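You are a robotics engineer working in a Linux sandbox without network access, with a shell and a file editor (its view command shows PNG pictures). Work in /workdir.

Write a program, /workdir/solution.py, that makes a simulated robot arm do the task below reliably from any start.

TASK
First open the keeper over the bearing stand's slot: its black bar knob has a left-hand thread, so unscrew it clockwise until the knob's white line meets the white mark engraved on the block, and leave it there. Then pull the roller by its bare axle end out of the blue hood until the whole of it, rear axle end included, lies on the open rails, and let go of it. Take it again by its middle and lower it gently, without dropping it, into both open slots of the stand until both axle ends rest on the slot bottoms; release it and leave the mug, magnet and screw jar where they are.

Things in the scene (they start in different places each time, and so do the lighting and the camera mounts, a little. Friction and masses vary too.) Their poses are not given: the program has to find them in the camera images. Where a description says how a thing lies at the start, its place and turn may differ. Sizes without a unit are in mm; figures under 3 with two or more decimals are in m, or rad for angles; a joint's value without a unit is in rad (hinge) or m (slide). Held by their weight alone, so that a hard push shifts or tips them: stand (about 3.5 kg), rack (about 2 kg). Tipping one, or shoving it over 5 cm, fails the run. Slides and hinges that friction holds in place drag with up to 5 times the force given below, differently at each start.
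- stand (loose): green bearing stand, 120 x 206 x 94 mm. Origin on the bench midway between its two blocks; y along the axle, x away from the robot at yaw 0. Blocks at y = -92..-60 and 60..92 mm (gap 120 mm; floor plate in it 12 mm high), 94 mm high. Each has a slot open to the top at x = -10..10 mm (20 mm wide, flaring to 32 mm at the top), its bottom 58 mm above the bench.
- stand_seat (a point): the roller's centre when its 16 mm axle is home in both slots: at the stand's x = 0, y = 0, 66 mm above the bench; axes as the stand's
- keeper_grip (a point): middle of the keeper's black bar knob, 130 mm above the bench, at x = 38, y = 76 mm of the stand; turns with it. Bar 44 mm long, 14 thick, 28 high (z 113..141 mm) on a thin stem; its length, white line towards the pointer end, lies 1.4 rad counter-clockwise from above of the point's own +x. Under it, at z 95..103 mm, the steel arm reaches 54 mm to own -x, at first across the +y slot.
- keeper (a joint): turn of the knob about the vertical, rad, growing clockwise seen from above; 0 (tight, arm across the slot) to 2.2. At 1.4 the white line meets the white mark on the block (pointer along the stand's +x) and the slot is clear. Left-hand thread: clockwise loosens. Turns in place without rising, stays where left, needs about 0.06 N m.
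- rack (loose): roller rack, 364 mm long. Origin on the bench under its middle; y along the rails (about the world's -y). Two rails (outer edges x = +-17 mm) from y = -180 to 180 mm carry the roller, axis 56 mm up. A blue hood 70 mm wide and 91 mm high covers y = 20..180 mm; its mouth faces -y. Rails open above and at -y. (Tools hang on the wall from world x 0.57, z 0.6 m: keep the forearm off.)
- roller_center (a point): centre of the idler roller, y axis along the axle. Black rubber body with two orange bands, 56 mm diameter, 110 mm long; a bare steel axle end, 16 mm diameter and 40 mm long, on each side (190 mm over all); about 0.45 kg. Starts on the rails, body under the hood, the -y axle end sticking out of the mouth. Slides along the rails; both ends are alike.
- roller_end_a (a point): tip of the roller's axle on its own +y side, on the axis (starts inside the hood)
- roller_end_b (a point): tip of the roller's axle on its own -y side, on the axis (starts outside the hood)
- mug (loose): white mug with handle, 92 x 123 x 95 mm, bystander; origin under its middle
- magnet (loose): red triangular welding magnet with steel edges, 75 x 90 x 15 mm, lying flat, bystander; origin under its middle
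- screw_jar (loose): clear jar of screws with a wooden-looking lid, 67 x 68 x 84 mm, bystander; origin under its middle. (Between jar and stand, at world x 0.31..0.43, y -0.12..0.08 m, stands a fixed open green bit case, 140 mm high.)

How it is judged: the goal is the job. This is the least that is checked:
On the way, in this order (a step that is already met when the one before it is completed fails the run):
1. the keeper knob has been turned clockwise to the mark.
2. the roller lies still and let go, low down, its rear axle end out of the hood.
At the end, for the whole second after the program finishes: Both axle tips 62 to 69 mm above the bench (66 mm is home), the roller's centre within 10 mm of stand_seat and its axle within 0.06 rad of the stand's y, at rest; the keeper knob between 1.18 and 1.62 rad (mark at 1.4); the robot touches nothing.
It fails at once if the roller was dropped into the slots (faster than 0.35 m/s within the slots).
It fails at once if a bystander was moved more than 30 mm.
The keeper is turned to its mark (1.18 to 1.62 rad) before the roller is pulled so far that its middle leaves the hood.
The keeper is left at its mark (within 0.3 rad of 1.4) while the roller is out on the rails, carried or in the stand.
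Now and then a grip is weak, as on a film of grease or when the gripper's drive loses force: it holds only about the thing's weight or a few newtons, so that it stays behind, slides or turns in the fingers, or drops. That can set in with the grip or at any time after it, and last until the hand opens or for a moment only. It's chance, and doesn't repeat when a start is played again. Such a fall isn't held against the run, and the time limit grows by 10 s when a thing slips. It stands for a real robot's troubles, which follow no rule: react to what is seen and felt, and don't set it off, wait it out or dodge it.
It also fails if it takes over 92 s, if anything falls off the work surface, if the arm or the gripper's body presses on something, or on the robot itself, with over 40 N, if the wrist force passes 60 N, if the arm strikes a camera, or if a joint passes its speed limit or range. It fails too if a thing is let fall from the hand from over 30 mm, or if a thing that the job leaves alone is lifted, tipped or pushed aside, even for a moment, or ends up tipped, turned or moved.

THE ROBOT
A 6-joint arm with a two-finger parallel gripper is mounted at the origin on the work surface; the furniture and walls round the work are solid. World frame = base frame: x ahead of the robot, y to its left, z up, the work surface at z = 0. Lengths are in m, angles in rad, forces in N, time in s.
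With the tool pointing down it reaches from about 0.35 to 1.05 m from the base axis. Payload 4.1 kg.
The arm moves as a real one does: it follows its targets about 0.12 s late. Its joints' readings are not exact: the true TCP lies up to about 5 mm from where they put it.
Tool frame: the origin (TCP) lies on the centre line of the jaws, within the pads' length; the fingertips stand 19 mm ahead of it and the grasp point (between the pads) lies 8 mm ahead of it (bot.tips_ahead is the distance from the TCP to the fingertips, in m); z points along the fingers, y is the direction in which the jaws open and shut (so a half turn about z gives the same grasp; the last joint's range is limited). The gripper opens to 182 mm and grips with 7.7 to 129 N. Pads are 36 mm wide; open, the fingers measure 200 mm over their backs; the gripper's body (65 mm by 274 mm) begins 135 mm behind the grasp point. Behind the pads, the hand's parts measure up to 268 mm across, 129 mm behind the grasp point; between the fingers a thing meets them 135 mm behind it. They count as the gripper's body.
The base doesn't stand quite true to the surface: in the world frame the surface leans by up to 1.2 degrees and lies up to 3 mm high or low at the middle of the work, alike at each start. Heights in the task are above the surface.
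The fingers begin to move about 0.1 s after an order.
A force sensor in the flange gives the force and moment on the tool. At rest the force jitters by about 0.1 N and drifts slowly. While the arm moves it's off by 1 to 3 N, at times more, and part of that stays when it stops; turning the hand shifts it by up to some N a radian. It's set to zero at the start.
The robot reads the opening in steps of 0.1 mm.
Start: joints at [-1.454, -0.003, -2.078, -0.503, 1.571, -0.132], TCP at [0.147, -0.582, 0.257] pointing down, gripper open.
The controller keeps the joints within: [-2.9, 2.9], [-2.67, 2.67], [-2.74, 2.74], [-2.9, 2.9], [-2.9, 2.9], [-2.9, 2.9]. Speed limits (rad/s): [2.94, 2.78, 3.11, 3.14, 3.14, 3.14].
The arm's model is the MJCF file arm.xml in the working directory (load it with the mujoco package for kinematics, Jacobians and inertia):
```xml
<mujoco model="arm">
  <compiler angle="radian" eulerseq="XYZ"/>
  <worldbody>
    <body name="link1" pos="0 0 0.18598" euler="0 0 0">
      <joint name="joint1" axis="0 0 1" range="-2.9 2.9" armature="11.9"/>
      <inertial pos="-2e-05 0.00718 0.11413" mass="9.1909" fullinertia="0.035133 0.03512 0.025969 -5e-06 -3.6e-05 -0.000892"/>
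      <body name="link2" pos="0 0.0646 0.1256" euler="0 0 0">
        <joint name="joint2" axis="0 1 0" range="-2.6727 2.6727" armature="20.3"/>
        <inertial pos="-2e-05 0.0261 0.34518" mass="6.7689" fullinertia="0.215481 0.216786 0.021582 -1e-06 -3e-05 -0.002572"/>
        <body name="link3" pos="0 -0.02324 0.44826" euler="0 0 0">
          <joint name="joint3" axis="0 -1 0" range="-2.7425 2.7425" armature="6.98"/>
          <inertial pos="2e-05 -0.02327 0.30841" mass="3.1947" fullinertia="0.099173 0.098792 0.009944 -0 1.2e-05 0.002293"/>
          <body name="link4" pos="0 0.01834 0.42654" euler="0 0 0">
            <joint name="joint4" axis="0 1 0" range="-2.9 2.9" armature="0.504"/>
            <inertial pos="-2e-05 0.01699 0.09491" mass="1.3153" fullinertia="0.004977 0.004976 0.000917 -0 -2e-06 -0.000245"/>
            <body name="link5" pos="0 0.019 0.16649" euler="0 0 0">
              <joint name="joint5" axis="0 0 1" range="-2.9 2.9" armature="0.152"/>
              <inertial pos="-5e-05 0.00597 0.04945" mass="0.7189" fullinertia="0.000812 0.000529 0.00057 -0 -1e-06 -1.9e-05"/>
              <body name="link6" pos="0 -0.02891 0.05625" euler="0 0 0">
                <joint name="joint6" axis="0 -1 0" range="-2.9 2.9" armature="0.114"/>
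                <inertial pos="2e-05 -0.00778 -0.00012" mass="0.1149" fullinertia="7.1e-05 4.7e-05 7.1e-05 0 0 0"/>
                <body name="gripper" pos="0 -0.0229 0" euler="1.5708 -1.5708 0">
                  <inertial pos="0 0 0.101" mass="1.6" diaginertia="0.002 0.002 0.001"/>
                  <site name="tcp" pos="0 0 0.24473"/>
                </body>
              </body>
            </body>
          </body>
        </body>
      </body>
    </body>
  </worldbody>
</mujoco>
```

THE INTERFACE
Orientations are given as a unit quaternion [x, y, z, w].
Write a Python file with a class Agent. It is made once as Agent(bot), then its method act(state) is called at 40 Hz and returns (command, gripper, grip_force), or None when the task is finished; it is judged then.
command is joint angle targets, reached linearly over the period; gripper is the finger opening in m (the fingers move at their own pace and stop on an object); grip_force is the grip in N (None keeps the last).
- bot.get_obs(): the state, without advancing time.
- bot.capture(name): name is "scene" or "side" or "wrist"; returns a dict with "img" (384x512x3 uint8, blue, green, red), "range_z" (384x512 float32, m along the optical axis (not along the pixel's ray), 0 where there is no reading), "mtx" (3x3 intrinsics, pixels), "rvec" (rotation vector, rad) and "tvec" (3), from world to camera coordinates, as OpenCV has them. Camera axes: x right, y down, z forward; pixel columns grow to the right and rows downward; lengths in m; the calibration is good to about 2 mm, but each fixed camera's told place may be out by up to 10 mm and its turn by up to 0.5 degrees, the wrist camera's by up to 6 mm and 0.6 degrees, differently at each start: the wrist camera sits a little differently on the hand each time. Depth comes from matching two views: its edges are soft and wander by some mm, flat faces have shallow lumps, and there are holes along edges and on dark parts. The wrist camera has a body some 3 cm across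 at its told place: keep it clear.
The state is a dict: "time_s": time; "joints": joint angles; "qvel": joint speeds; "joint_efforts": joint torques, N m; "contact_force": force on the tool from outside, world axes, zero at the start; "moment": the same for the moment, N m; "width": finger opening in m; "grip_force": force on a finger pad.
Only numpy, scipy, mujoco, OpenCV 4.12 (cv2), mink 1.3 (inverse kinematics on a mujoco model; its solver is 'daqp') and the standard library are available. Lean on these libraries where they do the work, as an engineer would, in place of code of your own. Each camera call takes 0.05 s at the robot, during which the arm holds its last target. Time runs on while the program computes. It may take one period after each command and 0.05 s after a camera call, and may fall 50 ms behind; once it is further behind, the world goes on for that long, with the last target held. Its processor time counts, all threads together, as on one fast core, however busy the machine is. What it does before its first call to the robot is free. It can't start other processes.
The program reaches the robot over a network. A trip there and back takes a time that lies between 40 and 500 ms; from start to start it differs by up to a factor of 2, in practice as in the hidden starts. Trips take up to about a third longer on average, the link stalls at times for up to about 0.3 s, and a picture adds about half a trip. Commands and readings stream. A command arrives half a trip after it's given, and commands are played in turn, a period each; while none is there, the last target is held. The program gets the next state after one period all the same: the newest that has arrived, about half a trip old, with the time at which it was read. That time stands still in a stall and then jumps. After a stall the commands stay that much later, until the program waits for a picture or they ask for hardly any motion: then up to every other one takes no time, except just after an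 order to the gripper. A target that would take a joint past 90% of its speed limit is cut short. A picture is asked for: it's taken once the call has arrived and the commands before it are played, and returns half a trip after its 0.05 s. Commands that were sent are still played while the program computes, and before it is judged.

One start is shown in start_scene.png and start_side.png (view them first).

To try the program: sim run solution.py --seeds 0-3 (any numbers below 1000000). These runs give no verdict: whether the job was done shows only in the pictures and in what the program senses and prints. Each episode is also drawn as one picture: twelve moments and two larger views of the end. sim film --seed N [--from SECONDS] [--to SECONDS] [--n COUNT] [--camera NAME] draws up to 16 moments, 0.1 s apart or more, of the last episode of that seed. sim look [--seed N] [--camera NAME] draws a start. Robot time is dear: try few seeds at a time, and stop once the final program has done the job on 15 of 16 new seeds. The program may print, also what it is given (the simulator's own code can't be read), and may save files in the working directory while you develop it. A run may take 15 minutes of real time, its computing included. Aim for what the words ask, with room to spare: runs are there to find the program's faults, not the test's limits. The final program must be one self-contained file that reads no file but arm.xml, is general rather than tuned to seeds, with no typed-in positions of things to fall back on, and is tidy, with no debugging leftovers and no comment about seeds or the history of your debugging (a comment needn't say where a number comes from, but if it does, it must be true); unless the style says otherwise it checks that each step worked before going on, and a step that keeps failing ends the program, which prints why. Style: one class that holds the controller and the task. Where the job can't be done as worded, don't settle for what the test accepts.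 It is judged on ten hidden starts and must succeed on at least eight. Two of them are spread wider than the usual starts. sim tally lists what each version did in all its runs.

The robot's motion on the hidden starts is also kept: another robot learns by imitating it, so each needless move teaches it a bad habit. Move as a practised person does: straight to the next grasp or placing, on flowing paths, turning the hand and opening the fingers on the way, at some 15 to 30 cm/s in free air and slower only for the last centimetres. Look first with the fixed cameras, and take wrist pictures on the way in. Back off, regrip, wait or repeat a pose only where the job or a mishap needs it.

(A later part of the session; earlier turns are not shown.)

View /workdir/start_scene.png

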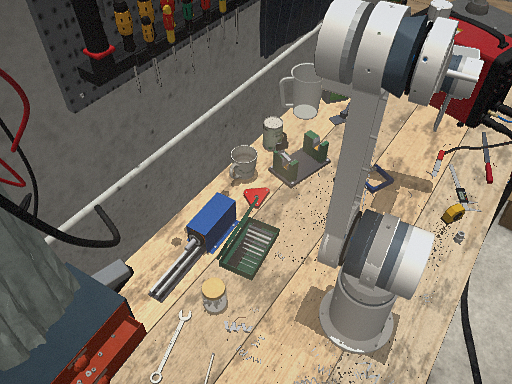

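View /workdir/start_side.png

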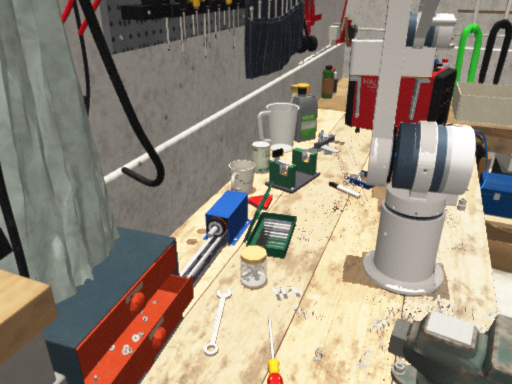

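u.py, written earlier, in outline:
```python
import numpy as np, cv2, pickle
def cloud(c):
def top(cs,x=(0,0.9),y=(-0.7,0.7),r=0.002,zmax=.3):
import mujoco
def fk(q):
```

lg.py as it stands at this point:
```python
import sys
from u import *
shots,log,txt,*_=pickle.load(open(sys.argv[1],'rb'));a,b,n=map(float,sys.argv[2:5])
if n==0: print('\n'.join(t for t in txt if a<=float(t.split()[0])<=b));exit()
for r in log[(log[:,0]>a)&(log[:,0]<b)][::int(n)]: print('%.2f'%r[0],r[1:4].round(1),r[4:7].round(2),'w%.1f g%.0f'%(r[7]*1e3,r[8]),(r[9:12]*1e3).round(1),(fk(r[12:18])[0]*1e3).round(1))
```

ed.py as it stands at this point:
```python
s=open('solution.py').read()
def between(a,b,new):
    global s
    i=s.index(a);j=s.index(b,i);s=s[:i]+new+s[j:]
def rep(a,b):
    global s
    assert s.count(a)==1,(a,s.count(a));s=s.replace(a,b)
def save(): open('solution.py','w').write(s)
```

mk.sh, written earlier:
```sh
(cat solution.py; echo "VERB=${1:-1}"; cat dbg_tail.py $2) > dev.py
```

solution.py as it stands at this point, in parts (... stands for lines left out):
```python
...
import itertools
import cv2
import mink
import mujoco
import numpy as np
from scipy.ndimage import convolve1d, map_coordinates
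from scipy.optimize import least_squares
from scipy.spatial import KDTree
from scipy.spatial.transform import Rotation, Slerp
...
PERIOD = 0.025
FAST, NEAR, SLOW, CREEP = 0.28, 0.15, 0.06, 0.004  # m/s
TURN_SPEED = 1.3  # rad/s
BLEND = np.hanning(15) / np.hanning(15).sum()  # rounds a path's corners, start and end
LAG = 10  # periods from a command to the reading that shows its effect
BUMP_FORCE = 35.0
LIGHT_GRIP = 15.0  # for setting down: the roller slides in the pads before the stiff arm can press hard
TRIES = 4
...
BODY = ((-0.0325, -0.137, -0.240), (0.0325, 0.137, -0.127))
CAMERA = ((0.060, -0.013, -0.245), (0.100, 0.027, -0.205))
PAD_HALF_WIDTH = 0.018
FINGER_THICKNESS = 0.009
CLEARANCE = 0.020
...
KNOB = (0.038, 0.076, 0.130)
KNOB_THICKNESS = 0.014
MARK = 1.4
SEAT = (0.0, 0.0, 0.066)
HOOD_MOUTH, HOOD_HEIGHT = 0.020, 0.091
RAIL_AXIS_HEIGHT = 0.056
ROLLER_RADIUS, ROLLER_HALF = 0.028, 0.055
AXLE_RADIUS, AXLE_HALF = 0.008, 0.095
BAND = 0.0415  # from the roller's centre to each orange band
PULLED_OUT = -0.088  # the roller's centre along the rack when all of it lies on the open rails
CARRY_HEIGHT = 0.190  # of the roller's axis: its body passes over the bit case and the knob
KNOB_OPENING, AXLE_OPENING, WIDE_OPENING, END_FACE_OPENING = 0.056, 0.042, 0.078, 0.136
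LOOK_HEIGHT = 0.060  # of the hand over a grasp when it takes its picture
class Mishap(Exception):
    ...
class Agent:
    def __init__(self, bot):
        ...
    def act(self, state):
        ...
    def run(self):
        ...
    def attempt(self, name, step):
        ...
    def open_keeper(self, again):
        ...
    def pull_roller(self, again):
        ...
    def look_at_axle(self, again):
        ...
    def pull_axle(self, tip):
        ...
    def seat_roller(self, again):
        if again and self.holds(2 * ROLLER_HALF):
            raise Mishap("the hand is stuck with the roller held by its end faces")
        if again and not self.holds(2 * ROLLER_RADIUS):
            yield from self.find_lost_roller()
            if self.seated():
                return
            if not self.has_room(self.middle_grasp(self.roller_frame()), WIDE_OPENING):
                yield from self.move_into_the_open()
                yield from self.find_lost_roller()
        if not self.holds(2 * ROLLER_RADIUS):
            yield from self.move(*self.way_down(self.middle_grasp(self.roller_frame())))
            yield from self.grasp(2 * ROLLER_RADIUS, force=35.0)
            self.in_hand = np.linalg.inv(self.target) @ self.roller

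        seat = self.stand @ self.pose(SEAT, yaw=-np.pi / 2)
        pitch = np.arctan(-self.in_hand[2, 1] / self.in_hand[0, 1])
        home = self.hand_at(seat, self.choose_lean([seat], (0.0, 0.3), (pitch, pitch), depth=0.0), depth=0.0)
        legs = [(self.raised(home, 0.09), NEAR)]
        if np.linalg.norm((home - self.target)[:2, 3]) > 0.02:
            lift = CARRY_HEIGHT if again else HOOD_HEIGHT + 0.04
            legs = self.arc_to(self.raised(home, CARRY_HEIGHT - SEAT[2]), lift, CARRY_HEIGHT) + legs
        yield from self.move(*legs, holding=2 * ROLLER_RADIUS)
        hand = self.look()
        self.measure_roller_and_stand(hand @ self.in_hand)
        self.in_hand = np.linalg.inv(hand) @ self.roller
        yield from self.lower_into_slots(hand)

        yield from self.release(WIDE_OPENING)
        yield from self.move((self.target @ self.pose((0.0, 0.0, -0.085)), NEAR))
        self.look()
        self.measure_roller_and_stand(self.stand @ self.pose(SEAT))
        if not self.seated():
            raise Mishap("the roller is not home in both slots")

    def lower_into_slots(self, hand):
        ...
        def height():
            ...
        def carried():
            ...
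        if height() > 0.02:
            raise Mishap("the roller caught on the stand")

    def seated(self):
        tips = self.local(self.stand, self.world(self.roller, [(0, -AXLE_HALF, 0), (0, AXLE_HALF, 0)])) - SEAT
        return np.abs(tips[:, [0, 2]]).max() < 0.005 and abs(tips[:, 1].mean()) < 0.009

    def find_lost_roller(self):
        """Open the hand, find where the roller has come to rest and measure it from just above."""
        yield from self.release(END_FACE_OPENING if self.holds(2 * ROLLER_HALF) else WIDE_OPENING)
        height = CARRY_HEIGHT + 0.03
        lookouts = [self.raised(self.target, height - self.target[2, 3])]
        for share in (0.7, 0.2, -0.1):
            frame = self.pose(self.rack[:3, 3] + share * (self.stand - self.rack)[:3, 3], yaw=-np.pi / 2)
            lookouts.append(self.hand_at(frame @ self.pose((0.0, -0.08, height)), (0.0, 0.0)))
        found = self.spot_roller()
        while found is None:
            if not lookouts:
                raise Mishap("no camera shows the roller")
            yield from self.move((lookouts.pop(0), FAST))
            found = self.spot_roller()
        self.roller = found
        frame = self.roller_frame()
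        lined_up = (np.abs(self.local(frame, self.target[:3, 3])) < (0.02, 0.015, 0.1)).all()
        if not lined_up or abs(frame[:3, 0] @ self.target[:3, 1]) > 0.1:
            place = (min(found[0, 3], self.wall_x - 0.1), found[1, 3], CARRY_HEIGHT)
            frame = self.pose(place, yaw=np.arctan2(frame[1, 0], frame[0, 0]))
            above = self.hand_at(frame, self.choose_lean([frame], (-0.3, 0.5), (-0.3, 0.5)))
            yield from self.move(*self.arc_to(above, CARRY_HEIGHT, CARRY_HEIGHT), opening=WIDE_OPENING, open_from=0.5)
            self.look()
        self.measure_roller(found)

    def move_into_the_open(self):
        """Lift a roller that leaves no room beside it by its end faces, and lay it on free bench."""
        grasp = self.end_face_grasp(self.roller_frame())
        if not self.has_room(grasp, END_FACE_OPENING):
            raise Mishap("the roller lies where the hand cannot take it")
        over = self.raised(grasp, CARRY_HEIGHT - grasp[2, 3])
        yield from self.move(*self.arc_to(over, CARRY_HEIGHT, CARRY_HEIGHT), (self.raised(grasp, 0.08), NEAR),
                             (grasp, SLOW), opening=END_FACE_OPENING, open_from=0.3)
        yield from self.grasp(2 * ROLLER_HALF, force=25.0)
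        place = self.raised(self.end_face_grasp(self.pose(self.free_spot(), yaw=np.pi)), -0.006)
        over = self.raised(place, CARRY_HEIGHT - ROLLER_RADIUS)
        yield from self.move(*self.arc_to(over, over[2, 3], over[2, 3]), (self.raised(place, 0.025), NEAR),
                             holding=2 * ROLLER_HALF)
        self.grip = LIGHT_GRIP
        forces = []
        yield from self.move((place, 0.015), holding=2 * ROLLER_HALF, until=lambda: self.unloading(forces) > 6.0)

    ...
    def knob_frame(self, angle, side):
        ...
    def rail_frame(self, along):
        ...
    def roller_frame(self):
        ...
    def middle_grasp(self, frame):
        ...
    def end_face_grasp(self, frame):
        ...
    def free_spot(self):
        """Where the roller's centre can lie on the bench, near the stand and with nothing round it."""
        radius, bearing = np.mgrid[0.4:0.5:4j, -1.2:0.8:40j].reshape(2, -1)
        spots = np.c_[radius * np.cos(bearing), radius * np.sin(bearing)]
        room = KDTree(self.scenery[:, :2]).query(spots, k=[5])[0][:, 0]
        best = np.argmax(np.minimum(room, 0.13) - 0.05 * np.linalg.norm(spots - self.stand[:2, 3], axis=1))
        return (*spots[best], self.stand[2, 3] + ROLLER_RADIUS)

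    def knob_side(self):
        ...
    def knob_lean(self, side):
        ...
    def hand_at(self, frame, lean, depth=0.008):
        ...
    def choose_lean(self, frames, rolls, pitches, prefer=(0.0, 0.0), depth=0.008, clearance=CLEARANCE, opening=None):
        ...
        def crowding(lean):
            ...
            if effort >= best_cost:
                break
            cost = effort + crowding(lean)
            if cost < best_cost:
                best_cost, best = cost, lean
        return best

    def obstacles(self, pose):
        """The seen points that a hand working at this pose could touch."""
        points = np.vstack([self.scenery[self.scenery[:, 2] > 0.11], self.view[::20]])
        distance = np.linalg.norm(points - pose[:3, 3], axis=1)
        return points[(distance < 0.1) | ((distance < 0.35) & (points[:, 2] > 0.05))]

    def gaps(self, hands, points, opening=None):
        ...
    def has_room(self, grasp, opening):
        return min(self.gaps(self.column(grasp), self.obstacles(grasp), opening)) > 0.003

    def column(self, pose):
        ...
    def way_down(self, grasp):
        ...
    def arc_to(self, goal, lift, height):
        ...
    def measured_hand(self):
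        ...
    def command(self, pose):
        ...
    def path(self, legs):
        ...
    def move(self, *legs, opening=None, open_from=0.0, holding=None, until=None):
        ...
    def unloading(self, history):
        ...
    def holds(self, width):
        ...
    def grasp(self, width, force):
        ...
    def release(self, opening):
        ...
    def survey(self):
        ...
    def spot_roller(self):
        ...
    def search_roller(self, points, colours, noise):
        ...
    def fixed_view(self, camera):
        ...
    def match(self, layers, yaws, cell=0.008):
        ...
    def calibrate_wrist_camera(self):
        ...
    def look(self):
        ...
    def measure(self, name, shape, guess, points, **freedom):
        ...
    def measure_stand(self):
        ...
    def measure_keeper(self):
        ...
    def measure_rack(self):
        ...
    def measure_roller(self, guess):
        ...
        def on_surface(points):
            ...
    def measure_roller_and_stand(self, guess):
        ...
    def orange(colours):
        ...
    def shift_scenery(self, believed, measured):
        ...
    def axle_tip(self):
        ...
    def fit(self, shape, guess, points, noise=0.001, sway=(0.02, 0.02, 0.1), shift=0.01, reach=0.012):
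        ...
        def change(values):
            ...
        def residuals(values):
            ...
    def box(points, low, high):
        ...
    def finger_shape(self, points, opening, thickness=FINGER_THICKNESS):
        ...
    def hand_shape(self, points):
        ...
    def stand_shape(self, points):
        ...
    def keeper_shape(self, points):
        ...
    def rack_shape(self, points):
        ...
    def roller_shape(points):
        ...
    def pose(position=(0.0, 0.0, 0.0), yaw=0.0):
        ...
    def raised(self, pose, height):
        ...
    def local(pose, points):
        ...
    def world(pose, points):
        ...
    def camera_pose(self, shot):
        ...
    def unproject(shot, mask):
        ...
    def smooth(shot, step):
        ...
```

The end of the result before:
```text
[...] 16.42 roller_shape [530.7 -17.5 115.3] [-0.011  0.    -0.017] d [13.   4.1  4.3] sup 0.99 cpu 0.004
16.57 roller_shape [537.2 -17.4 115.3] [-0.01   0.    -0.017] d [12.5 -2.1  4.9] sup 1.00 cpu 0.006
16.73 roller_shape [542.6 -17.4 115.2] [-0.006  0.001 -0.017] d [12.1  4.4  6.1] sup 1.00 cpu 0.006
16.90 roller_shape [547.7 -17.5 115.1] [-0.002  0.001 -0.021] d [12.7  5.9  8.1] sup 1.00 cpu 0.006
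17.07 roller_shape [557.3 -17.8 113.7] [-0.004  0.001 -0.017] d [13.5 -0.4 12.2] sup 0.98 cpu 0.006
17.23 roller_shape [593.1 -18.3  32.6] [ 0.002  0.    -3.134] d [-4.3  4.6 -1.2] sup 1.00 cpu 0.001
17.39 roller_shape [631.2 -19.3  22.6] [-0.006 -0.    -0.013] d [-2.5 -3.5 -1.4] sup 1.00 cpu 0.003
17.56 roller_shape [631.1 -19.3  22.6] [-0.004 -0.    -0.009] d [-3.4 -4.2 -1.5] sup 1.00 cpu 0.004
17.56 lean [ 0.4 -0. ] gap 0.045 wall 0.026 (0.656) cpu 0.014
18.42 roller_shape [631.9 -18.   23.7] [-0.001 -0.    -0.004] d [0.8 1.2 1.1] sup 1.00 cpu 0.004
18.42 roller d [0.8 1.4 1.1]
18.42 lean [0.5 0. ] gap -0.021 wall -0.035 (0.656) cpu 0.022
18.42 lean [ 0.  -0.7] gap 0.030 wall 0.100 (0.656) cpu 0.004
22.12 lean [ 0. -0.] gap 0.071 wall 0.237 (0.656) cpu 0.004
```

```bash
cd /workdir; python - <<'E'
from u import *
for f in('r2623_3415','r2905_3355','r2992_3343'):
  shots,log,*_=pickle.load(open(f'data/{f}.pkl','rb'));print(log[-1,9:12],log[-1,19:25],log[:,19:25].min(0),log[:,19:25].max(0))
E
awk '$1>25 && $1<29' data/r2992_3343.txt| cut -c1-110; python lg.py data/r2992_3343.pkl 25.5 31 10;  awk '$1>14.5' data/r2873_3425.txt | cut -c1-110;  sim film --seed 20 --from 16 --to 27 --n 12 --camera side >/dev/null; cp $(ls -t pics/part* | head -1) p0.png;sim film --seed 20 --from 16 --to 27 --n 12 --camera wrist >/dev/null; cp $(ls -t pics/part* | head -1) p1.png; python -c "
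import cv2,numpy as np;cv2.imwrite('o1.png',np.vstack([cv2.imread(f'p{i}.png') for i in range(2)]))"
```

View /workdir/o1.png

```text
[ 0.5137 -0.0894  0.2145] [-0.3523  0.063  -2.7125 -1.7324  1.6273  0.1257] [-1.4545 -0.2485 -2.7125 -2.6103  1.5139 -0.1421] [ 0.2499  1.0509 -2.0784 -0.5032  2.0313  2.734 ]
[ 0.4941 -0.1128  0.2137] [-0.4052 -0.0422 -2.7125 -1.5729  1.6196  0.1954] [-1.4544 -0.2266 -2.7125 -2.6133  1.5361 -0.1725] [ 0.213   1.0547 -2.0784 -0.5032  2.1864  2.6983]
[ 0.4327 -0.3664  0.1486] [-0.8356  0.1093 -2.2761 -0.8065  1.559   0.8347] [-1.4544 -0.3768 -2.6865 -1.982   1.4758 -0.1314] [ 0.2375  0.7416 -2.0784 -0.5032  2.2078  2.5521]
26.89 match 0.88980925
26.89 roller_shape [ 278.3 -362.    27.2] [ 0.008 -0.     1.441] d [ 0.6 -0.1 -1.2] sup 1.00 cpu 0.004
27.03 match 0.86295176
27.03 roller_shape [ 280.6 -349.4   27.1] [ 0.008 -0.     1.441] d [9.5 0.9 1.4] sup 1.00 cpu 0.007
27.22 match 0.77911645
27.22 roller_shape [ 281.7 -339.5   27.1] [ 0.007 -0.     1.44 ] d [9.3 0.6 1.7] sup 1.00 cpu 0.006
27.38 match 0.64708835
27.38 roller_shape [ 282.7 -331.6   27. ] [0.006 0.    1.439] d [9.7 1.  3.1] sup 1.00 cpu 0.004
27.54 match 0.5062751
27.54 roller_shape [ 280.3 -325.4   27.1] [0.006 0.    1.437] d [9.5 3.7 4.4] sup 0.99 cpu 0.003
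27.71 match 0.5062751
27.71 roller_shape [ 283.5 -322.3   26.9] [0.006 0.    1.44 ] d [9.2 1.2 5.2] sup 1.00 cpu 0.005
27.87 match 0.46736947
27.87 roller_shape [ 281.4 -320.3   27.1] [0.011 0.    1.435] d [9.7 3.1 6.2] sup 1.00 cpu 0.004
28.03 match 0.46736947
28.03 roller_shape [ 281.4 -320.2   27. ] [0.01  0.    1.436] d [9.5 3.2 6. ] sup 1.00 cpu 0.006
28.03 lean [-0. -0.] gap 0.238 wall 0.328 (0.660) cpu 0.000
25.51 [ 1.3 -0.2 -4.6] [-0.03  0.07 -0.  ] w110.0 g25 [ 273.9 -377.8   76.7] [ 278.3 -382.7  102.6]
25.76 [ 0.   0.  -5.9] [ 0.    0.1  -0.01] w110.0 g15 [ 273.9 -377.8   75.8] [ 276.5 -380.3   78.6]
26.00 [ 0.4 -0.2 -4.4] [-0.02  0.05 -0.01] w110.0 g15 [ 273.9 -377.8   72.2] [ 275.1 -380.    77.8]
26.26 [ 0.5  0.2 -5.3] [0.   0.05 0.  ] w110.0 g15 [ 273.9 -377.8   68.5] [ 273.9 -378.3   71.8]
26.51 [2.6 7.2 6.7] [ 1.93 -0.04 -0.33] w110.0 g15 [ 273.9 -377.8   65.5] [ 273.9 -378.3   67.9]
26.76 [0.5 0.1 0.5] [ 0.03  0.04 -0.  ] w128.5 g0 [ 273.9 -377.8   65.5] [ 273.9 -378.5   65.7]
28.33 [ 0.2 -0.2 -0. ] [-0.05  0.01 -0.  ] w136.1 g0 [ 273.9 -377.8   84.3] [ 273.1 -377.9   65.8]
28.58 [ 0.3  0.5 -1.1] [-0.01  0.02 -0.02] w136.1 g0 [ 273.9 -377.8  121.7] [ 269.6 -370.7   87.6]
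28.83 [ 0.8 -0.2 -0.2] [-0.01  0.   -0.01] w136.1 g0 [ 273.9 -377.8  159.2] [ 270.5 -372.6  126.4]
29.08 [0.1 0.1 1. ] [-0.01  0.02 -0.02] w136.1 g0 [ 274.2 -375.5  189. ] [ 270.8 -373.1  163.3]
29.33 [0.1 0.1 1.4] [-0.    0.06 -0.01] w136.1 g0 [ 275.6 -364.9  191.8] [ 271.1 -371.1  186.3]
29.58 [ 1.3 -0.8 -0. ] [ 0.02  0.07 -0.05] w112.9 g0 [ 277.  -354.   193.3] [ 274.7 -364.7  192.6]
29.83 [ 0.3 -1.6  0.4] [ 0.06  0.05 -0.04] w78.4 g0 [ 278.4 -343.   194.8] [ 276.1 -353.3  193.8]
30.07 [ 1.4 -0.4  0.8] [ 0.04  0.06 -0.05] w78.0 g0 [ 279.9 -332.   196.4] [ 277.5 -342.7  195.3]
30.33 [ 2.1 -1.4  0.3] [ 0.06  0.06 -0.1 ] w78.0 g0 [ 281.2 -321.8  197.8] [ 279.1 -331.4  197. ]
30.70 [ 1.5 -1.6  0.3] [ 0.08  0.05 -0.09] w78.0 g0 [ 281.4 -320.2  197.5] [ 280.4 -322.3  198.3]
30.95 [ 1.8 -1.8  0.6] [ 0.13  0.1  -0.11] w78.0 g0 [ 281.4 -319.9  171.8] [ 280.9 -320.   195. ]
15.72 match 0.857353
15.72 roller_shape [ 338.4 -186.1   27.2] [0.008 0.    1.731] d [ 1.7  3.2 -1. ] sup 1.00 cpu 0.005
15.88 match 0.8958334
15.88 roller_shape [ 340.1 -197.9   27.2] [0.01  0.    1.755] d [ 2.6  1.4 -0.9] sup 1.00 cpu 0.004
16.04 match 0.875
16.04 roller_shape [ 340.5 -194.6   27.2] [ 0.008 -0.001  1.758] d [ 2.4  0.9 -0.9] sup 1.00 cpu 0.001
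16.21 match 0.91064256
16.21 roller_shape [ 340.1 -193.1   27.2] [ 0.009 -0.001  1.754] d [ 2.2  1.  -0.9] sup 1.00 cpu 0.003
16.37 match 0.9166666
16.37 roller_shape [ 338.8 -193.5   27.2] [ 0.012 -0.001  1.755] d [ 2.8  1.9 -0.9] sup 1.00 cpu 0.006
16.37 lean [-0. -0.] gap 0.187 wall 0.263 (0.659) cpu 0.000
17.93 roller_shape [ 340.3 -192.3   27.1] [ 0.012 -0.001  1.754] d [ 0.8 -1.7 -0.2] sup 0.97 cpu 0.004
17.93 roller d [ 0.8 -0.7 -0.2]
17.93 lean [0. 0.] gap 0.036 wall 0.260 (0.659) cpu 0.015
17.93 lean [ 0.  -0.2] gap 0.066 wall 0.183 (0.659) cpu 0.002
19.52 match 0.8958334
19.52 roller_shape [ 339.8 -194.1   27.4] [0.01  0.001 1.758] d [ 1.1  1.2 -1.1] sup 1.00 cpu 0.004
19.68 match 0.875
19.68 roller_shape [ 340.5 -193.9   27.3] [ 0.01  -0.001  1.752] d [ 0.8  1.9 -1.1] sup 1.00 cpu 0.004
19.68 lean [-0. -0.] gap 0.187 wall 0.262 (0.659) cpu 0.000
21.52 roller_shape [ 340.  -192.4   27.1] [ 0.01  -0.001  1.757] d [ 1.6  0.2 -0.2] sup 0.96 cpu 0.004
21.52 roller d [ 1.6  0.9 -0.2]
21.52 lean [0. 0.] gap 0.037 wall 0.260 (0.659) cpu 0.012
21.52 lean [ 0.  -0.3] gap 0.056 wall 0.186 (0.659) cpu 0.003
22.91 match 0.875
22.91 roller_shape [ 341.4 -193.6   27.3] [ 0.01  -0.001  1.757] d [ 0.3  0.6 -1.2] sup 1.00 cpu 0.004
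23.07 match 0.8958334
23.07 roller_shape [ 339.5 -194.2   27.4] [0.01  0.001 1.752] d [ 1.   2.8 -1.1] sup 1.00 cpu 0.005
23.07 lean [-0. -0.] gap 0.186 wall 0.262 (0.659) cpu 0.000
24.70 roller_shape [ 339.7 -192.4   27.1] [0.01  0.001 1.754] d [ 1.7 -0.6 -0.3] sup 0.96 cpu 0.005
24.70 roller d [ 1.7 -0.1 -0.3]
24.70 lean [0. 0.] gap 0.038 wall 0.260 (0.659) cpu 0.015
24.70 lean [ 0. -0.] gap 0.050 wall 0.176 (0.659) cpu 0.003
```

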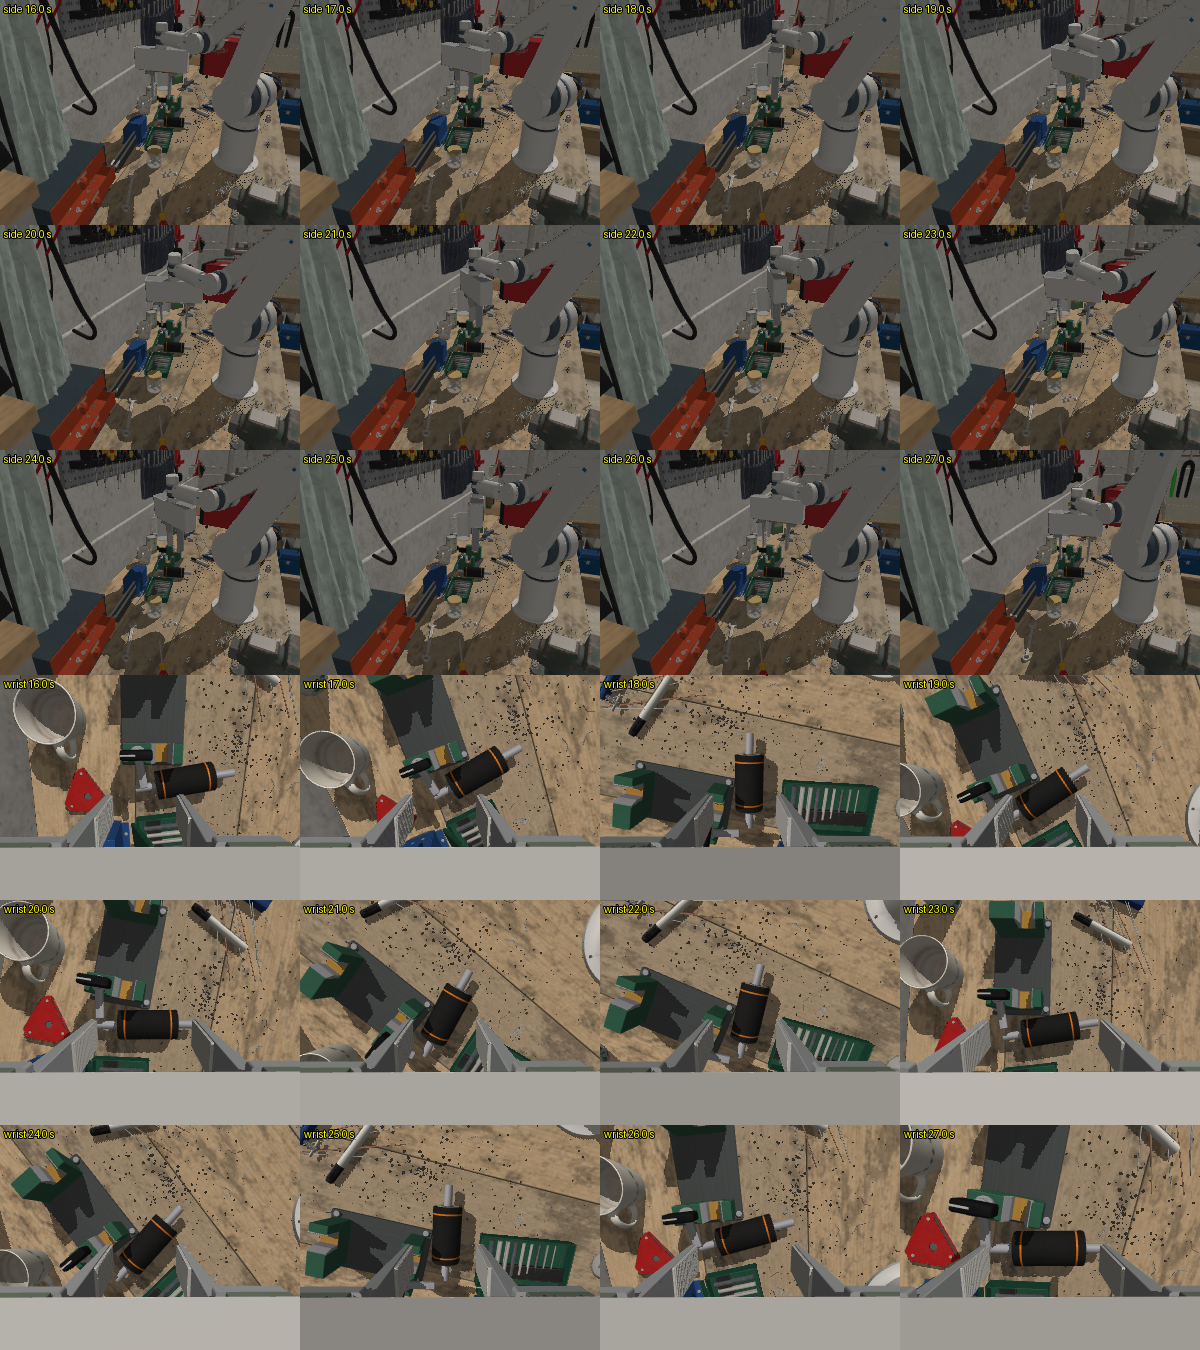

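```bash
cd /workdir; python - <<'E'
from ed import *
between("        if again and self.holds(2 * ROLLER_HALF)","        if not self.holds(2 * ROLLER_RADIUS):",'''        if again and not self.holds(2 * ROLLER_RADIUS):
            yield from self.recover_roller()
            if self.seated():
                return
''')
rep('''    def find_lost_roller(self):''','''    # ---------------------------------------------------------------- after a drop

    def recover_roller(self):
        """Get the hand over a lost roller, first moving it if its middle cannot be reached."""
        if not self.holds(2 * ROLLER_HALF):
            yield from self.find_lost_roller()
            if self.seated() or self.has_room(self.middle_grasp(self.roller_frame()), WIDE_OPENING):
                return
            yield from self.lift_by_end_faces()
        yield from self.lay_on_free_bench()
        yield from self.find_lost_roller()

    def find_lost_roller(self):''')
rep('''    def move_into_the_open(self):
        """Lift a roller that leaves no room beside it by its end faces, and lay it on free bench."""
''','''    def lift_by_end_faces(self):
''')
rep('''        place = self.raised(self.end_face_grasp(self.pose(self.free''','''        clear = self.pose((min(over[0, 3], self.wall_x - 0.13), over[1, 3], CARRY_HEIGHT + 0.02),
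                          yaw=np.arctan2(over[1, 0], over[0, 0]))
        yield from self.move((self.raised(over, 0.03), NEAR), (self.hand_at(clear, (0.0, 0.0)), FAST),
                             holding=2 * ROLLER_HALF)

    def lay_on_free_bench(self):
        place = self.raised(self.end_face_grasp(self.pose(self.free''')
rep("def obstacles(self, pose):","def obstacles(self, pose, thinning=20):")
rep("        points = np.vstack([self.scenery[self.scenery[:, 2] > 0.11], self.view[::20]])","""        keeper = self.stand @ self.pose((*KNOB[:2], 0.103), yaw=-self.keeper)
        keeper_arm = self.world(keeper, np.mgrid[-0.054:0.0:8j, -0.008:0.008:3j, 0:1].reshape(3, -1).T)
        points = np.vstack([self.scenery[self.scenery[:, 2] > 0.11], self.view[::thinning], keeper_arm])""")
rep("self.obstacles(grasp), opening)","self.obstacles(grasp, thinning=2), opening)")
rep("0.4:0.5:4j","0.44:0.53:4j")
rep('''        lift = CARRY_HEIGHT if''','''        lift = CARRY_HEIGHT if''')
save()
E
sh mk.sh 0 t2.py; sim run dev.py --seeds 15,18,20 | cut -c1-200 | grep -v "^     \["; sed -n 1,330p solution.py
```

```text
seed 15: ran (20.72 s, 1.14 s of it while the program computed)
  peaks (forces smoothed over 0.04 s; joint_speed as a share of its limit): {'wrist_N': 14.52, 'joint_speed': 0.53}
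  printed:
    r2623_3415
    Try 1 to seat the roller: the roller slipped out of the fingers.
    Try 2 to seat the roller: the roller lies where the hand cannot take it.
    Try 3 to seat the roller: the roller lies where the hand cannot take it.
    Try 4 to seat the roller: the roller lies where the hand cannot take it.
    Giving up: could not seat the roller in 4 tries.
    peakF free/grip [3, 23, 6, 16, 4, 9, 5] 2.35 keeper 0.00 | 5.36 keeper 0.16 | 7.96 tip -0.0225 | 12.47 roller d [-1.   4.1 -0.2] | 17.54 roller d [ 5.8  0.5 -2. ] | 18.43 roller d [-0.1 -1.2 -0. ]
    final keeper 1.36 [122.9 391.6  29.4] [ 0.006 -0.011  0.287] stand [ 400.6 -343.9   -0.5] [-0.008  0.009 -0.299] rack [514.1 108.   -2.4] [ 0.003 -0.011  3.102]
seed 18: ran (26.26 s, 0.62 s of it while the program computed)
  peaks (forces smoothed over 0.04 s; joint_speed as a share of its limit): {'wrist_N': 16.01, 'joint_speed': 0.41}
  printed:
    r2905_3355
    Try 1 to seat the roller: the roller slipped out of the fingers.
    Done: the roller rests in both slots.
    peakF free/grip [4, 20, 6, 17, 5, 10, 6, 11, 3] 2.58 keeper 0.00 | 5.54 keeper 0.26 | 8.13 tip -0.0286 | 12.43 roller d [ 1.4  6.7 -0.5] | 17.66 roller d [0.9 1.3 0.5] | 21.43 roller d [ 0.2 -0.3 
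    final keeper 1.36 [ 0.7  0.  65.7] [0.    0.    0.001] stand [ 430.5 -381.9   -1.1] [-0.009  0.008 -0.273] rack [515.  143.1  -2.8] [ 0.003 -0.01   3.125]
seed 20: stopped at 32.51 s: the program stopped with an error, or used up its computing time (32.51 s, 2.92 s of it while the program computed)
  peaks (forces smoothed over 0.04 s; joint_speed as a share of its limit): {'wrist_N': 17.6, 'joint_speed': 0.41}
  printed:
    Traceback (most recent call last):
      File "/workdir/dev.py", line 880, in act
        pickle.dump((s.shots,np.array(s.log),s.txt,s.mount,s.told_mount),open(f,'wb'))
        ~~~~~~~~~~~^^^^^^^^^^^^^^^^^^^^^^^^^^^^^^^^^^^^^^^^^^^^^^^^^^^^^^^^^^^^^^^^^^^
    OSError: [Errno 27] File too large
    r2873_3425
    Try 1 to seat the roller: the roller slipped out of the fingers.
    Try 2 to seat the roller: no camera shows the roller.
    Try 3 to seat the roller: no camera shows the roller.
    Try 4 to seat the roller: the roller stands on end.
    Giving up: could not seat the roller in 4 tries.
seed 15 drawn, picture: /workdir/pics/film_49_15.png
seed 18 drawn, picture: /workdir/pics/film_49_18.png
seed 20 drawn, picture: /workdir/pics/film_49_20.png
3 run
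"""Open the keeper, pull the roller out of its hood and seat it in the bearing stand.

Poses are 4x4 matrices, lengths in m. Things are found in a fixed camera's picture and then
measured by fitting their shapes (signed distance functions) to the wrist camera's depth.
"""
import itertools

import cv2
import mink
import mujoco
import numpy as np
from scipy.ndimage import convolve1d, map_coordinates
from scipy.optimize import least_squares
from scipy.spatial import KDTree
from scipy.spatial.transform import Rotation, Slerp

# Motion
PERIOD = 0.025
FAST, NEAR, SLOW, CREEP = 0.28, 0.15, 0.06, 0.004  # m/s
TURN_SPEED = 1.3  # rad/s
BLEND = np.hanning(15) / np.hanning(15).sum()  # rounds a path's corners, start and end
LAG = 10  # periods from a command to the reading that shows its effect
BUMP_FORCE = 35.0
LIGHT_GRIP = 15.0  # for setting down: the roller slides in the pads before the stiff arm can press hard
TRIES = 4

# The hand, as boxes (low corner, high corner) in the tool frame
BODY = ((-0.0325, -0.137, -0.240), (0.0325, 0.137, -0.127))
CAMERA = ((0.060, -0.013, -0.245), (0.100, 0.027, -0.205))
PAD_HALF_WIDTH = 0.018
FINGER_THICKNESS = 0.009
CLEARANCE = 0.020

# The things, each in its own frame
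KNOB = (0.038, 0.076, 0.130)
KNOB_THICKNESS = 0.014
MARK = 1.4
SEAT = (0.0, 0.0, 0.066)
HOOD_MOUTH, HOOD_HEIGHT = 0.020, 0.091
RAIL_AXIS_HEIGHT = 0.056
ROLLER_RADIUS, ROLLER_HALF = 0.028, 0.055
AXLE_RADIUS, AXLE_HALF = 0.008, 0.095
BAND = 0.0415  # from the roller's centre to each orange band
PULLED_OUT = -0.088  # the roller's centre along the rack when all of it lies on the open rails
CARRY_HEIGHT = 0.190  # of the roller's axis: its body passes over the bit case and the knob

KNOB_OPENING, AXLE_OPENING, WIDE_OPENING, END_FACE_OPENING = 0.056, 0.042, 0.078, 0.136
LOOK_HEIGHT = 0.060  # of the hand over a grasp when it takes its picture


class Mishap(Exception):
    """A try at a step did not work."""


class Agent:
    def __init__(self, bot):
        cv2.setNumThreads(1)
        self.bot = bot
        self.arm = mink.Configuration(mujoco.MjModel.from_xml_path("arm.xml"))
        self.tcp_task = mink.FrameTask("tcp", "site", position_cost=1.0, orientation_cost=1.0)
        self.limits = [mink.ConfigurationLimit(self.arm.model, min_distance_from_limits=0.03)]
        self.state = None
        self.target = self.opening = self.grip = None  # what is being commanded
        self.told_mount = self.mount = None  # wrist camera in the tool frame
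        self.stand = self.rack = self.roller = self.keeper = None
        self.in_hand = None  # the roller in the tool frame
        self.scenery = self.wall_x = None  # obstacles as the fixed camera saw them
        self.view = self.colours = np.empty((0, 3))  # points of the latest wrist picture
        self.script = self.run()

    def act(self, state):
        self.state = state
        return next(self.script, None)

    # ---------------------------------------------------------------- the task

    def run(self):
        self.arm.update(self.state["joints"])
        self.target = self.measured_hand()
        self.opening = self.state["width"]
        try:
            self.survey()
            self.calibrate_wrist_camera()
            yield from self.attempt("open the keeper", self.open_keeper)
            yield from self.attempt("pull the roller out", self.pull_roller)
            yield from self.attempt("seat the roller", self.seat_roller)
            print("Done: the roller rests in both slots.")
        except Mishap as why:
            print(f"Giving up: {why}.")

    def attempt(self, name, step):
        for count in range(TRIES):
            try:
                return (yield from step(again=count > 0))
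            except Mishap as why:
                print(f"Try {count + 1} to {name}: {why}.")
        raise Mishap(f"could not {name} in {TRIES} tries")

    def open_keeper(self, again):
        side = self.knob_side()
        if again:
            yield from self.release(KNOB_OPENING)
        if np.linalg.norm(self.target[:2, 3] - self.world(self.stand, KNOB)[:2]) > 0.03:
            above = self.raised(self.knob_frame(self.keeper, side), LOOK_HEIGHT)
            yield from self.move((self.hand_at(above, self.knob_lean(side)), FAST), opening=WIDE_OPENING)
        self.look()
        self.measure_stand()
        self.measure_keeper()

        lean = self.knob_lean(side)
        turn = [self.hand_at(self.knob_frame(angle, side), lean) for angle in np.linspace(self.keeper, MARK, 4)]
        yield from self.move(*self.way_down(turn[0]), opening=KNOB_OPENING)
        yield from self.grasp(KNOB_THICKNESS, force=22.0)
        yield from self.move(*[(pose, NEAR) for pose in turn[1:]])
        yield from self.release(KNOB_OPENING)
        self.look()
        self.measure_stand()
        self.measure_keeper()
        if abs(self.keeper - MARK) > 0.12:
            raise Mishap(f"the knob stands at {self.keeper:.2f} rad")

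    def pull_roller(self, again):
        if self.roller is None:
            yield from self.look_at_axle(again)
            tip = self.axle_tip()
        else:
            tip = self.local(self.rack, self.roller[:3, 3])[1] - AXLE_HALF
        self.roller = None
        yield from self.pull_axle(tip)

        off_axle = self.target @ self.pose((-0.004, 0.0, -0.06))
        above = self.raised(self.middle_grasp(self.rail_frame(PULLED_OUT)), LOOK_HEIGHT)
        yield from self.move((off_axle, NEAR), (above, FAST), opening=WIDE_OPENING, open_from=0.3)
        self.look()
        self.measure_roller(self.rack @ self.pose((0.0, PULLED_OUT, RAIL_AXIS_HEIGHT)))
        if self.local(self.rack, self.roller[:3, 3])[1] + AXLE_HALF > HOOD_MOUTH - 0.004:
            raise Mishap("the rear axle end is not clear of the hood")

    def look_at_axle(self, again):
        """Bring the hand over the bare axle end and take a picture."""
        along = HOOD_MOUTH - 0.05
        if again:
            yield from self.release(AXLE_OPENING)
            along = np.clip(self.local(self.rack, self.target[:3, 3])[1] - 0.02, -0.14, along)
        above = self.raised(self.rail_frame(along), 0.075)
        hand = self.hand_at(above, self.choose_lean([above], (0.1, 0.45), (0.0, 0.65)))
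        if np.linalg.norm((hand - self.target)[:2, 3]) < 0.1:
            yield from self.move((hand, NEAR), opening=WIDE_OPENING, open_from=0.4)
        else:
            yield from self.move(*self.arc_to(hand, KNOB[2] + 0.045, CARRY_HEIGHT + 0.005), opening=WIDE_OPENING)
        self.look()
        if along > -0.08:
            self.measure_rack()

    def pull_axle(self, tip):
        """Pinch the axle end whose tip is at the rack's y = tip, draw the roller out and let go.

        Where something hangs over the rails' end the hand trails behind its fingertips, which
        pivot on the axle; it then pinches less of the axle, to stay off the roller's face.
        """
        end_tip = PULLED_OUT - AXLE_HALF
        first = self.choose_lean([self.rail_frame(tip)], (0.0, 0.45), (-0.15, 0.65))
        last = self.choose_lean([self.rail_frame(end_tip + before) for before in (0.0, 0.045)],
                                (first[0], 0.45), (first[1], 0.65), prefer=first)
        bite = min(AXLE_HALF - ROLLER_HALF - 0.002 - ROLLER_RADIUS * np.tan(max(last[1], 0.45)),
                   HOOD_MOUTH - tip - 0.014 - (HOOD_HEIGHT - RAIL_AXIS_HEIGHT) * np.tan(max(first[1], 0.0)))
        pivot = self.pose((bite / 2 - PAD_HALF_WIDTH, 0.0, 0.0))
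        start = self.hand_at(self.rail_frame(tip + bite / 2), first) @ pivot
        end = self.hand_at(self.rail_frame(end_tip + bite / 2), last) @ pivot
        yield from self.move((start @ self.pose((-0.006, 0.0, -0.055)), NEAR),
                             (start @ self.pose((-0.003, 0.0, -0.015)), NEAR), (start, SLOW), opening=AXLE_OPENING)
        yield from self.grasp(2 * AXLE_RADIUS, force=25.0)

        # A loaded arm stops short of its target, so the pull ends on the measured position.
        outwards = -self.rack[:3, 1]
        yield from self.move((self.pose(-0.004 * outwards) @ end, NEAR), (self.pose(0.012 * outwards) @ end, 0.025),
                             holding=2 * AXLE_RADIUS,
                             until=lambda: (end - self.measured_hand())[:3, 3] @ outwards < 0.005)
        yield from self.release(2 * AXLE_RADIUS + 0.014)

    def seat_roller(self, again):
        if again and not self.holds(2 * ROLLER_RADIUS):
            yield from self.recover_roller()
            if self.seated():
                return
        if not self.holds(2 * ROLLER_RADIUS):
            yield from self.move(*self.way_down(self.middle_grasp(self.roller_frame())))
            yield from self.grasp(2 * ROLLER_RADIUS, force=35.0)
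            self.in_hand = np.linalg.inv(self.target) @ self.roller

        seat = self.stand @ self.pose(SEAT, yaw=-np.pi / 2)
        pitch = np.arctan(-self.in_hand[2, 1] / self.in_hand[0, 1])
        home = self.hand_at(seat, self.choose_lean([seat], (0.0, 0.3), (pitch, pitch), depth=0.0), depth=0.0)
        legs = [(self.raised(home, 0.09), NEAR)]
        if np.linalg.norm((home - self.target)[:2, 3]) > 0.02:
            lift = CARRY_HEIGHT if again else HOOD_HEIGHT + 0.04
            legs = self.arc_to(self.raised(home, CARRY_HEIGHT - SEAT[2]), lift, CARRY_HEIGHT) + legs
        yield from self.move(*legs, holding=2 * ROLLER_RADIUS)
        hand = self.look()
        self.measure_roller_and_stand(hand @ self.in_hand)
        self.in_hand = np.linalg.inv(hand) @ self.roller
        yield from self.lower_into_slots(hand)

        yield from self.release(WIDE_OPENING)
        yield from self.move((self.target @ self.pose((0.0, 0.0, -0.085)), NEAR))
        self.look()
        self.measure_roller_and_stand(self.stand @ self.pose(SEAT))
        if not self.seated():
            raise Mishap("the roller is not home in both slots")

    def lower_into_slots(self, hand):
        """Lower the roller, just measured with the hand at the given pose, until the slots carry it."""
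        axis = self.roller[:3, 1] * np.sign(self.roller[:3, 1] @ self.stand[:3, 1])
        square_up = Rotation.align_vectors(self.stand[:3, 1], axis)[0].as_matrix()
        home = self.pose(self.world(self.stand, SEAT) + square_up @ (hand[:3, 3] - self.roller[:3, 3]))
        home[:3, :3] = square_up @ hand[:3, :3]
        legs = [(self.pose(self.stand[:3, 2] * above) @ home, speed)
                for above, speed in ((0.072, SLOW), (0.001, SLOW), (-0.0025, CREEP))]
        forces = []

        def height():
            return (self.measured_hand() - home)[2, 3]

        def carried():
            return self.unloading(forces) > (3.0 if height() < 0.003 else 12.0)

        self.grip = LIGHT_GRIP
        yield from self.move(*legs, holding=2 * ROLLER_RADIUS, until=carried)
        for _ in range(2 * LAG):  # commands may still be on their way
            if height() < 0.002 or carried():
                break
            yield self.command(self.target)
        if height() > 0.02:
            raise Mishap("the roller caught on the stand")

    def seated(self):
        tips = self.local(self.stand, self.world(self.roller, [(0, -AXLE_HALF, 0), (0, AXLE_HALF, 0)])) - SEAT
        return np.abs(tips[:, [0, 2]]).max() < 0.005 and abs(tips[:, 1].mean()) < 0.009

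    # ---------------------------------------------------------------- after a drop

    def recover_roller(self):
        """Get the hand over a lost roller, first moving it if its middle cannot be reached."""
        if not self.holds(2 * ROLLER_HALF):
            yield from self.find_lost_roller()
            if self.seated() or self.has_room(self.middle_grasp(self.roller_frame()), WIDE_OPENING):
                return
            yield from self.lift_by_end_faces()
        yield from self.lay_on_free_bench()
        yield from self.find_lost_roller()

    def find_lost_roller(self):
        """Open the hand, find where the roller has come to rest and measure it from just above."""
        yield from self.release(END_FACE_OPENING if self.holds(2 * ROLLER_HALF) else WIDE_OPENING)
        height = CARRY_HEIGHT + 0.03
        lookouts = [self.raised(self.target, height - self.target[2, 3])]
        for share in (0.7, 0.2, -0.1):
            frame = self.pose(self.rack[:3, 3] + share * (self.stand - self.rack)[:3, 3], yaw=-np.pi / 2)
            lookouts.append(self.hand_at(frame @ self.pose((0.0, -0.08, height)), (0.0, 0.0)))
        found = self.spot_roller()
        while found is None:
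            if not lookouts:
                raise Mishap("no camera shows the roller")
            yield from self.move((lookouts.pop(0), FAST))
            found = self.spot_roller()
        self.roller = found
        frame = self.roller_frame()
        lined_up = (np.abs(self.local(frame, self.target[:3, 3])) < (0.02, 0.015, 0.1)).all()
        if not lined_up or abs(frame[:3, 0] @ self.target[:3, 1]) > 0.1:
            place = (min(found[0, 3], self.wall_x - 0.1), found[1, 3], CARRY_HEIGHT)
            frame = self.pose(place, yaw=np.arctan2(frame[1, 0], frame[0, 0]))
            above = self.hand_at(frame, self.choose_lean([frame], (-0.3, 0.5), (-0.3, 0.5)))
            yield from self.move(*self.arc_to(above, CARRY_HEIGHT, CARRY_HEIGHT), opening=WIDE_OPENING, open_from=0.5)
            self.look()
        self.measure_roller(found)

    def lift_by_end_faces(self):
        grasp = self.end_face_grasp(self.roller_frame())
        if not self.has_room(grasp, END_FACE_OPENING):
            raise Mishap("the roller lies where the hand cannot take it")
        over = self.raised(grasp, CARRY_HEIGHT - grasp[2, 3])
        yield from self.move(*self.arc_to(over, CARRY_HEIGHT, CARRY_HEIGHT), (self.raised(grasp, 0.08), NEAR),
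                             (grasp, SLOW), opening=END_FACE_OPENING, open_from=0.3)
        yield from self.grasp(2 * ROLLER_HALF, force=25.0)
        clear = self.pose((min(over[0, 3], self.wall_x - 0.13), over[1, 3], CARRY_HEIGHT + 0.02),
                          yaw=np.arctan2(over[1, 0], over[0, 0]))
        yield from self.move((self.raised(over, 0.03), NEAR), (self.hand_at(clear, (0.0, 0.0)), FAST),
                             holding=2 * ROLLER_HALF)

    def lay_on_free_bench(self):
        place = self.raised(self.end_face_grasp(self.pose(self.free_spot(), yaw=np.pi)), -0.006)
        over = self.raised(place, CARRY_HEIGHT - ROLLER_RADIUS)
        yield from self.move(*self.arc_to(over, over[2, 3], over[2, 3]), (self.raised(place, 0.025), NEAR),
                             holding=2 * ROLLER_HALF)
        self.grip = LIGHT_GRIP
        forces = []
        yield from self.move((place, 0.015), holding=2 * ROLLER_HALF, until=lambda: self.unloading(forces) > 6.0)

    # ---------------------------------------------------------------- choosing hand poses

    def knob_frame(self, angle, side):
        """Grasp frame on the knob at a keeper angle; side (0 or pi) picks the bar's end for the camera."""
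        return self.stand @ self.pose(KNOB, yaw=MARK - angle + side)

    def rail_frame(self, along):
        """Grasp frame on the roller's axis over the rails, with the camera towards the hood."""
        return self.rack @ self.pose((0.0, along, RAIL_AXIS_HEIGHT), yaw=np.pi / 2)

    def roller_frame(self):
        """Grasp frame on the roller's middle, with the camera at the end that suits the last joint."""
        frame = self.pose(self.roller[:3, 3])
        heading = np.arctan2(frame[1, 3], frame[0, 3]) - 1.1
        along = self.roller[:3, 1] * np.sign(self.roller[:2, 1] @ (np.cos(heading), np.sin(heading)))
        if abs(along[2]) > 0.7:
            raise Mishap("the roller stands on end")
        across = np.cross((0.0, 0.0, 1.0), along) / np.hypot(*along[:2])
        frame[:3, :3] = np.c_[along, across, np.cross(along, across)]
        return frame

    def middle_grasp(self, frame):
        """Tool pose that takes the roller by its middle, as upright as its surroundings allow."""
        lean = self.choose_lean(self.column(frame), (-0.3, 0.5), (-0.3, 0.5), prefer=(0.0, np.arcsin(frame[2, 0])),
                                depth=0.0, opening=WIDE_OPENING)
        return self.hand_at(frame, lean, depth=0.0)

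    def end_face_grasp(self, frame):
        """Tool pose that pinches the roller lengthwise, by the faces of its body just above the axle."""
        frame = frame @ self.pose(yaw=np.pi / 2)
        depth = self.bot.tips_ahead + AXLE_RADIUS + 0.004
        lean = self.choose_lean(self.column(frame), (0.0, 0.0), (-0.7, 0.7), depth=depth, opening=END_FACE_OPENING)
```

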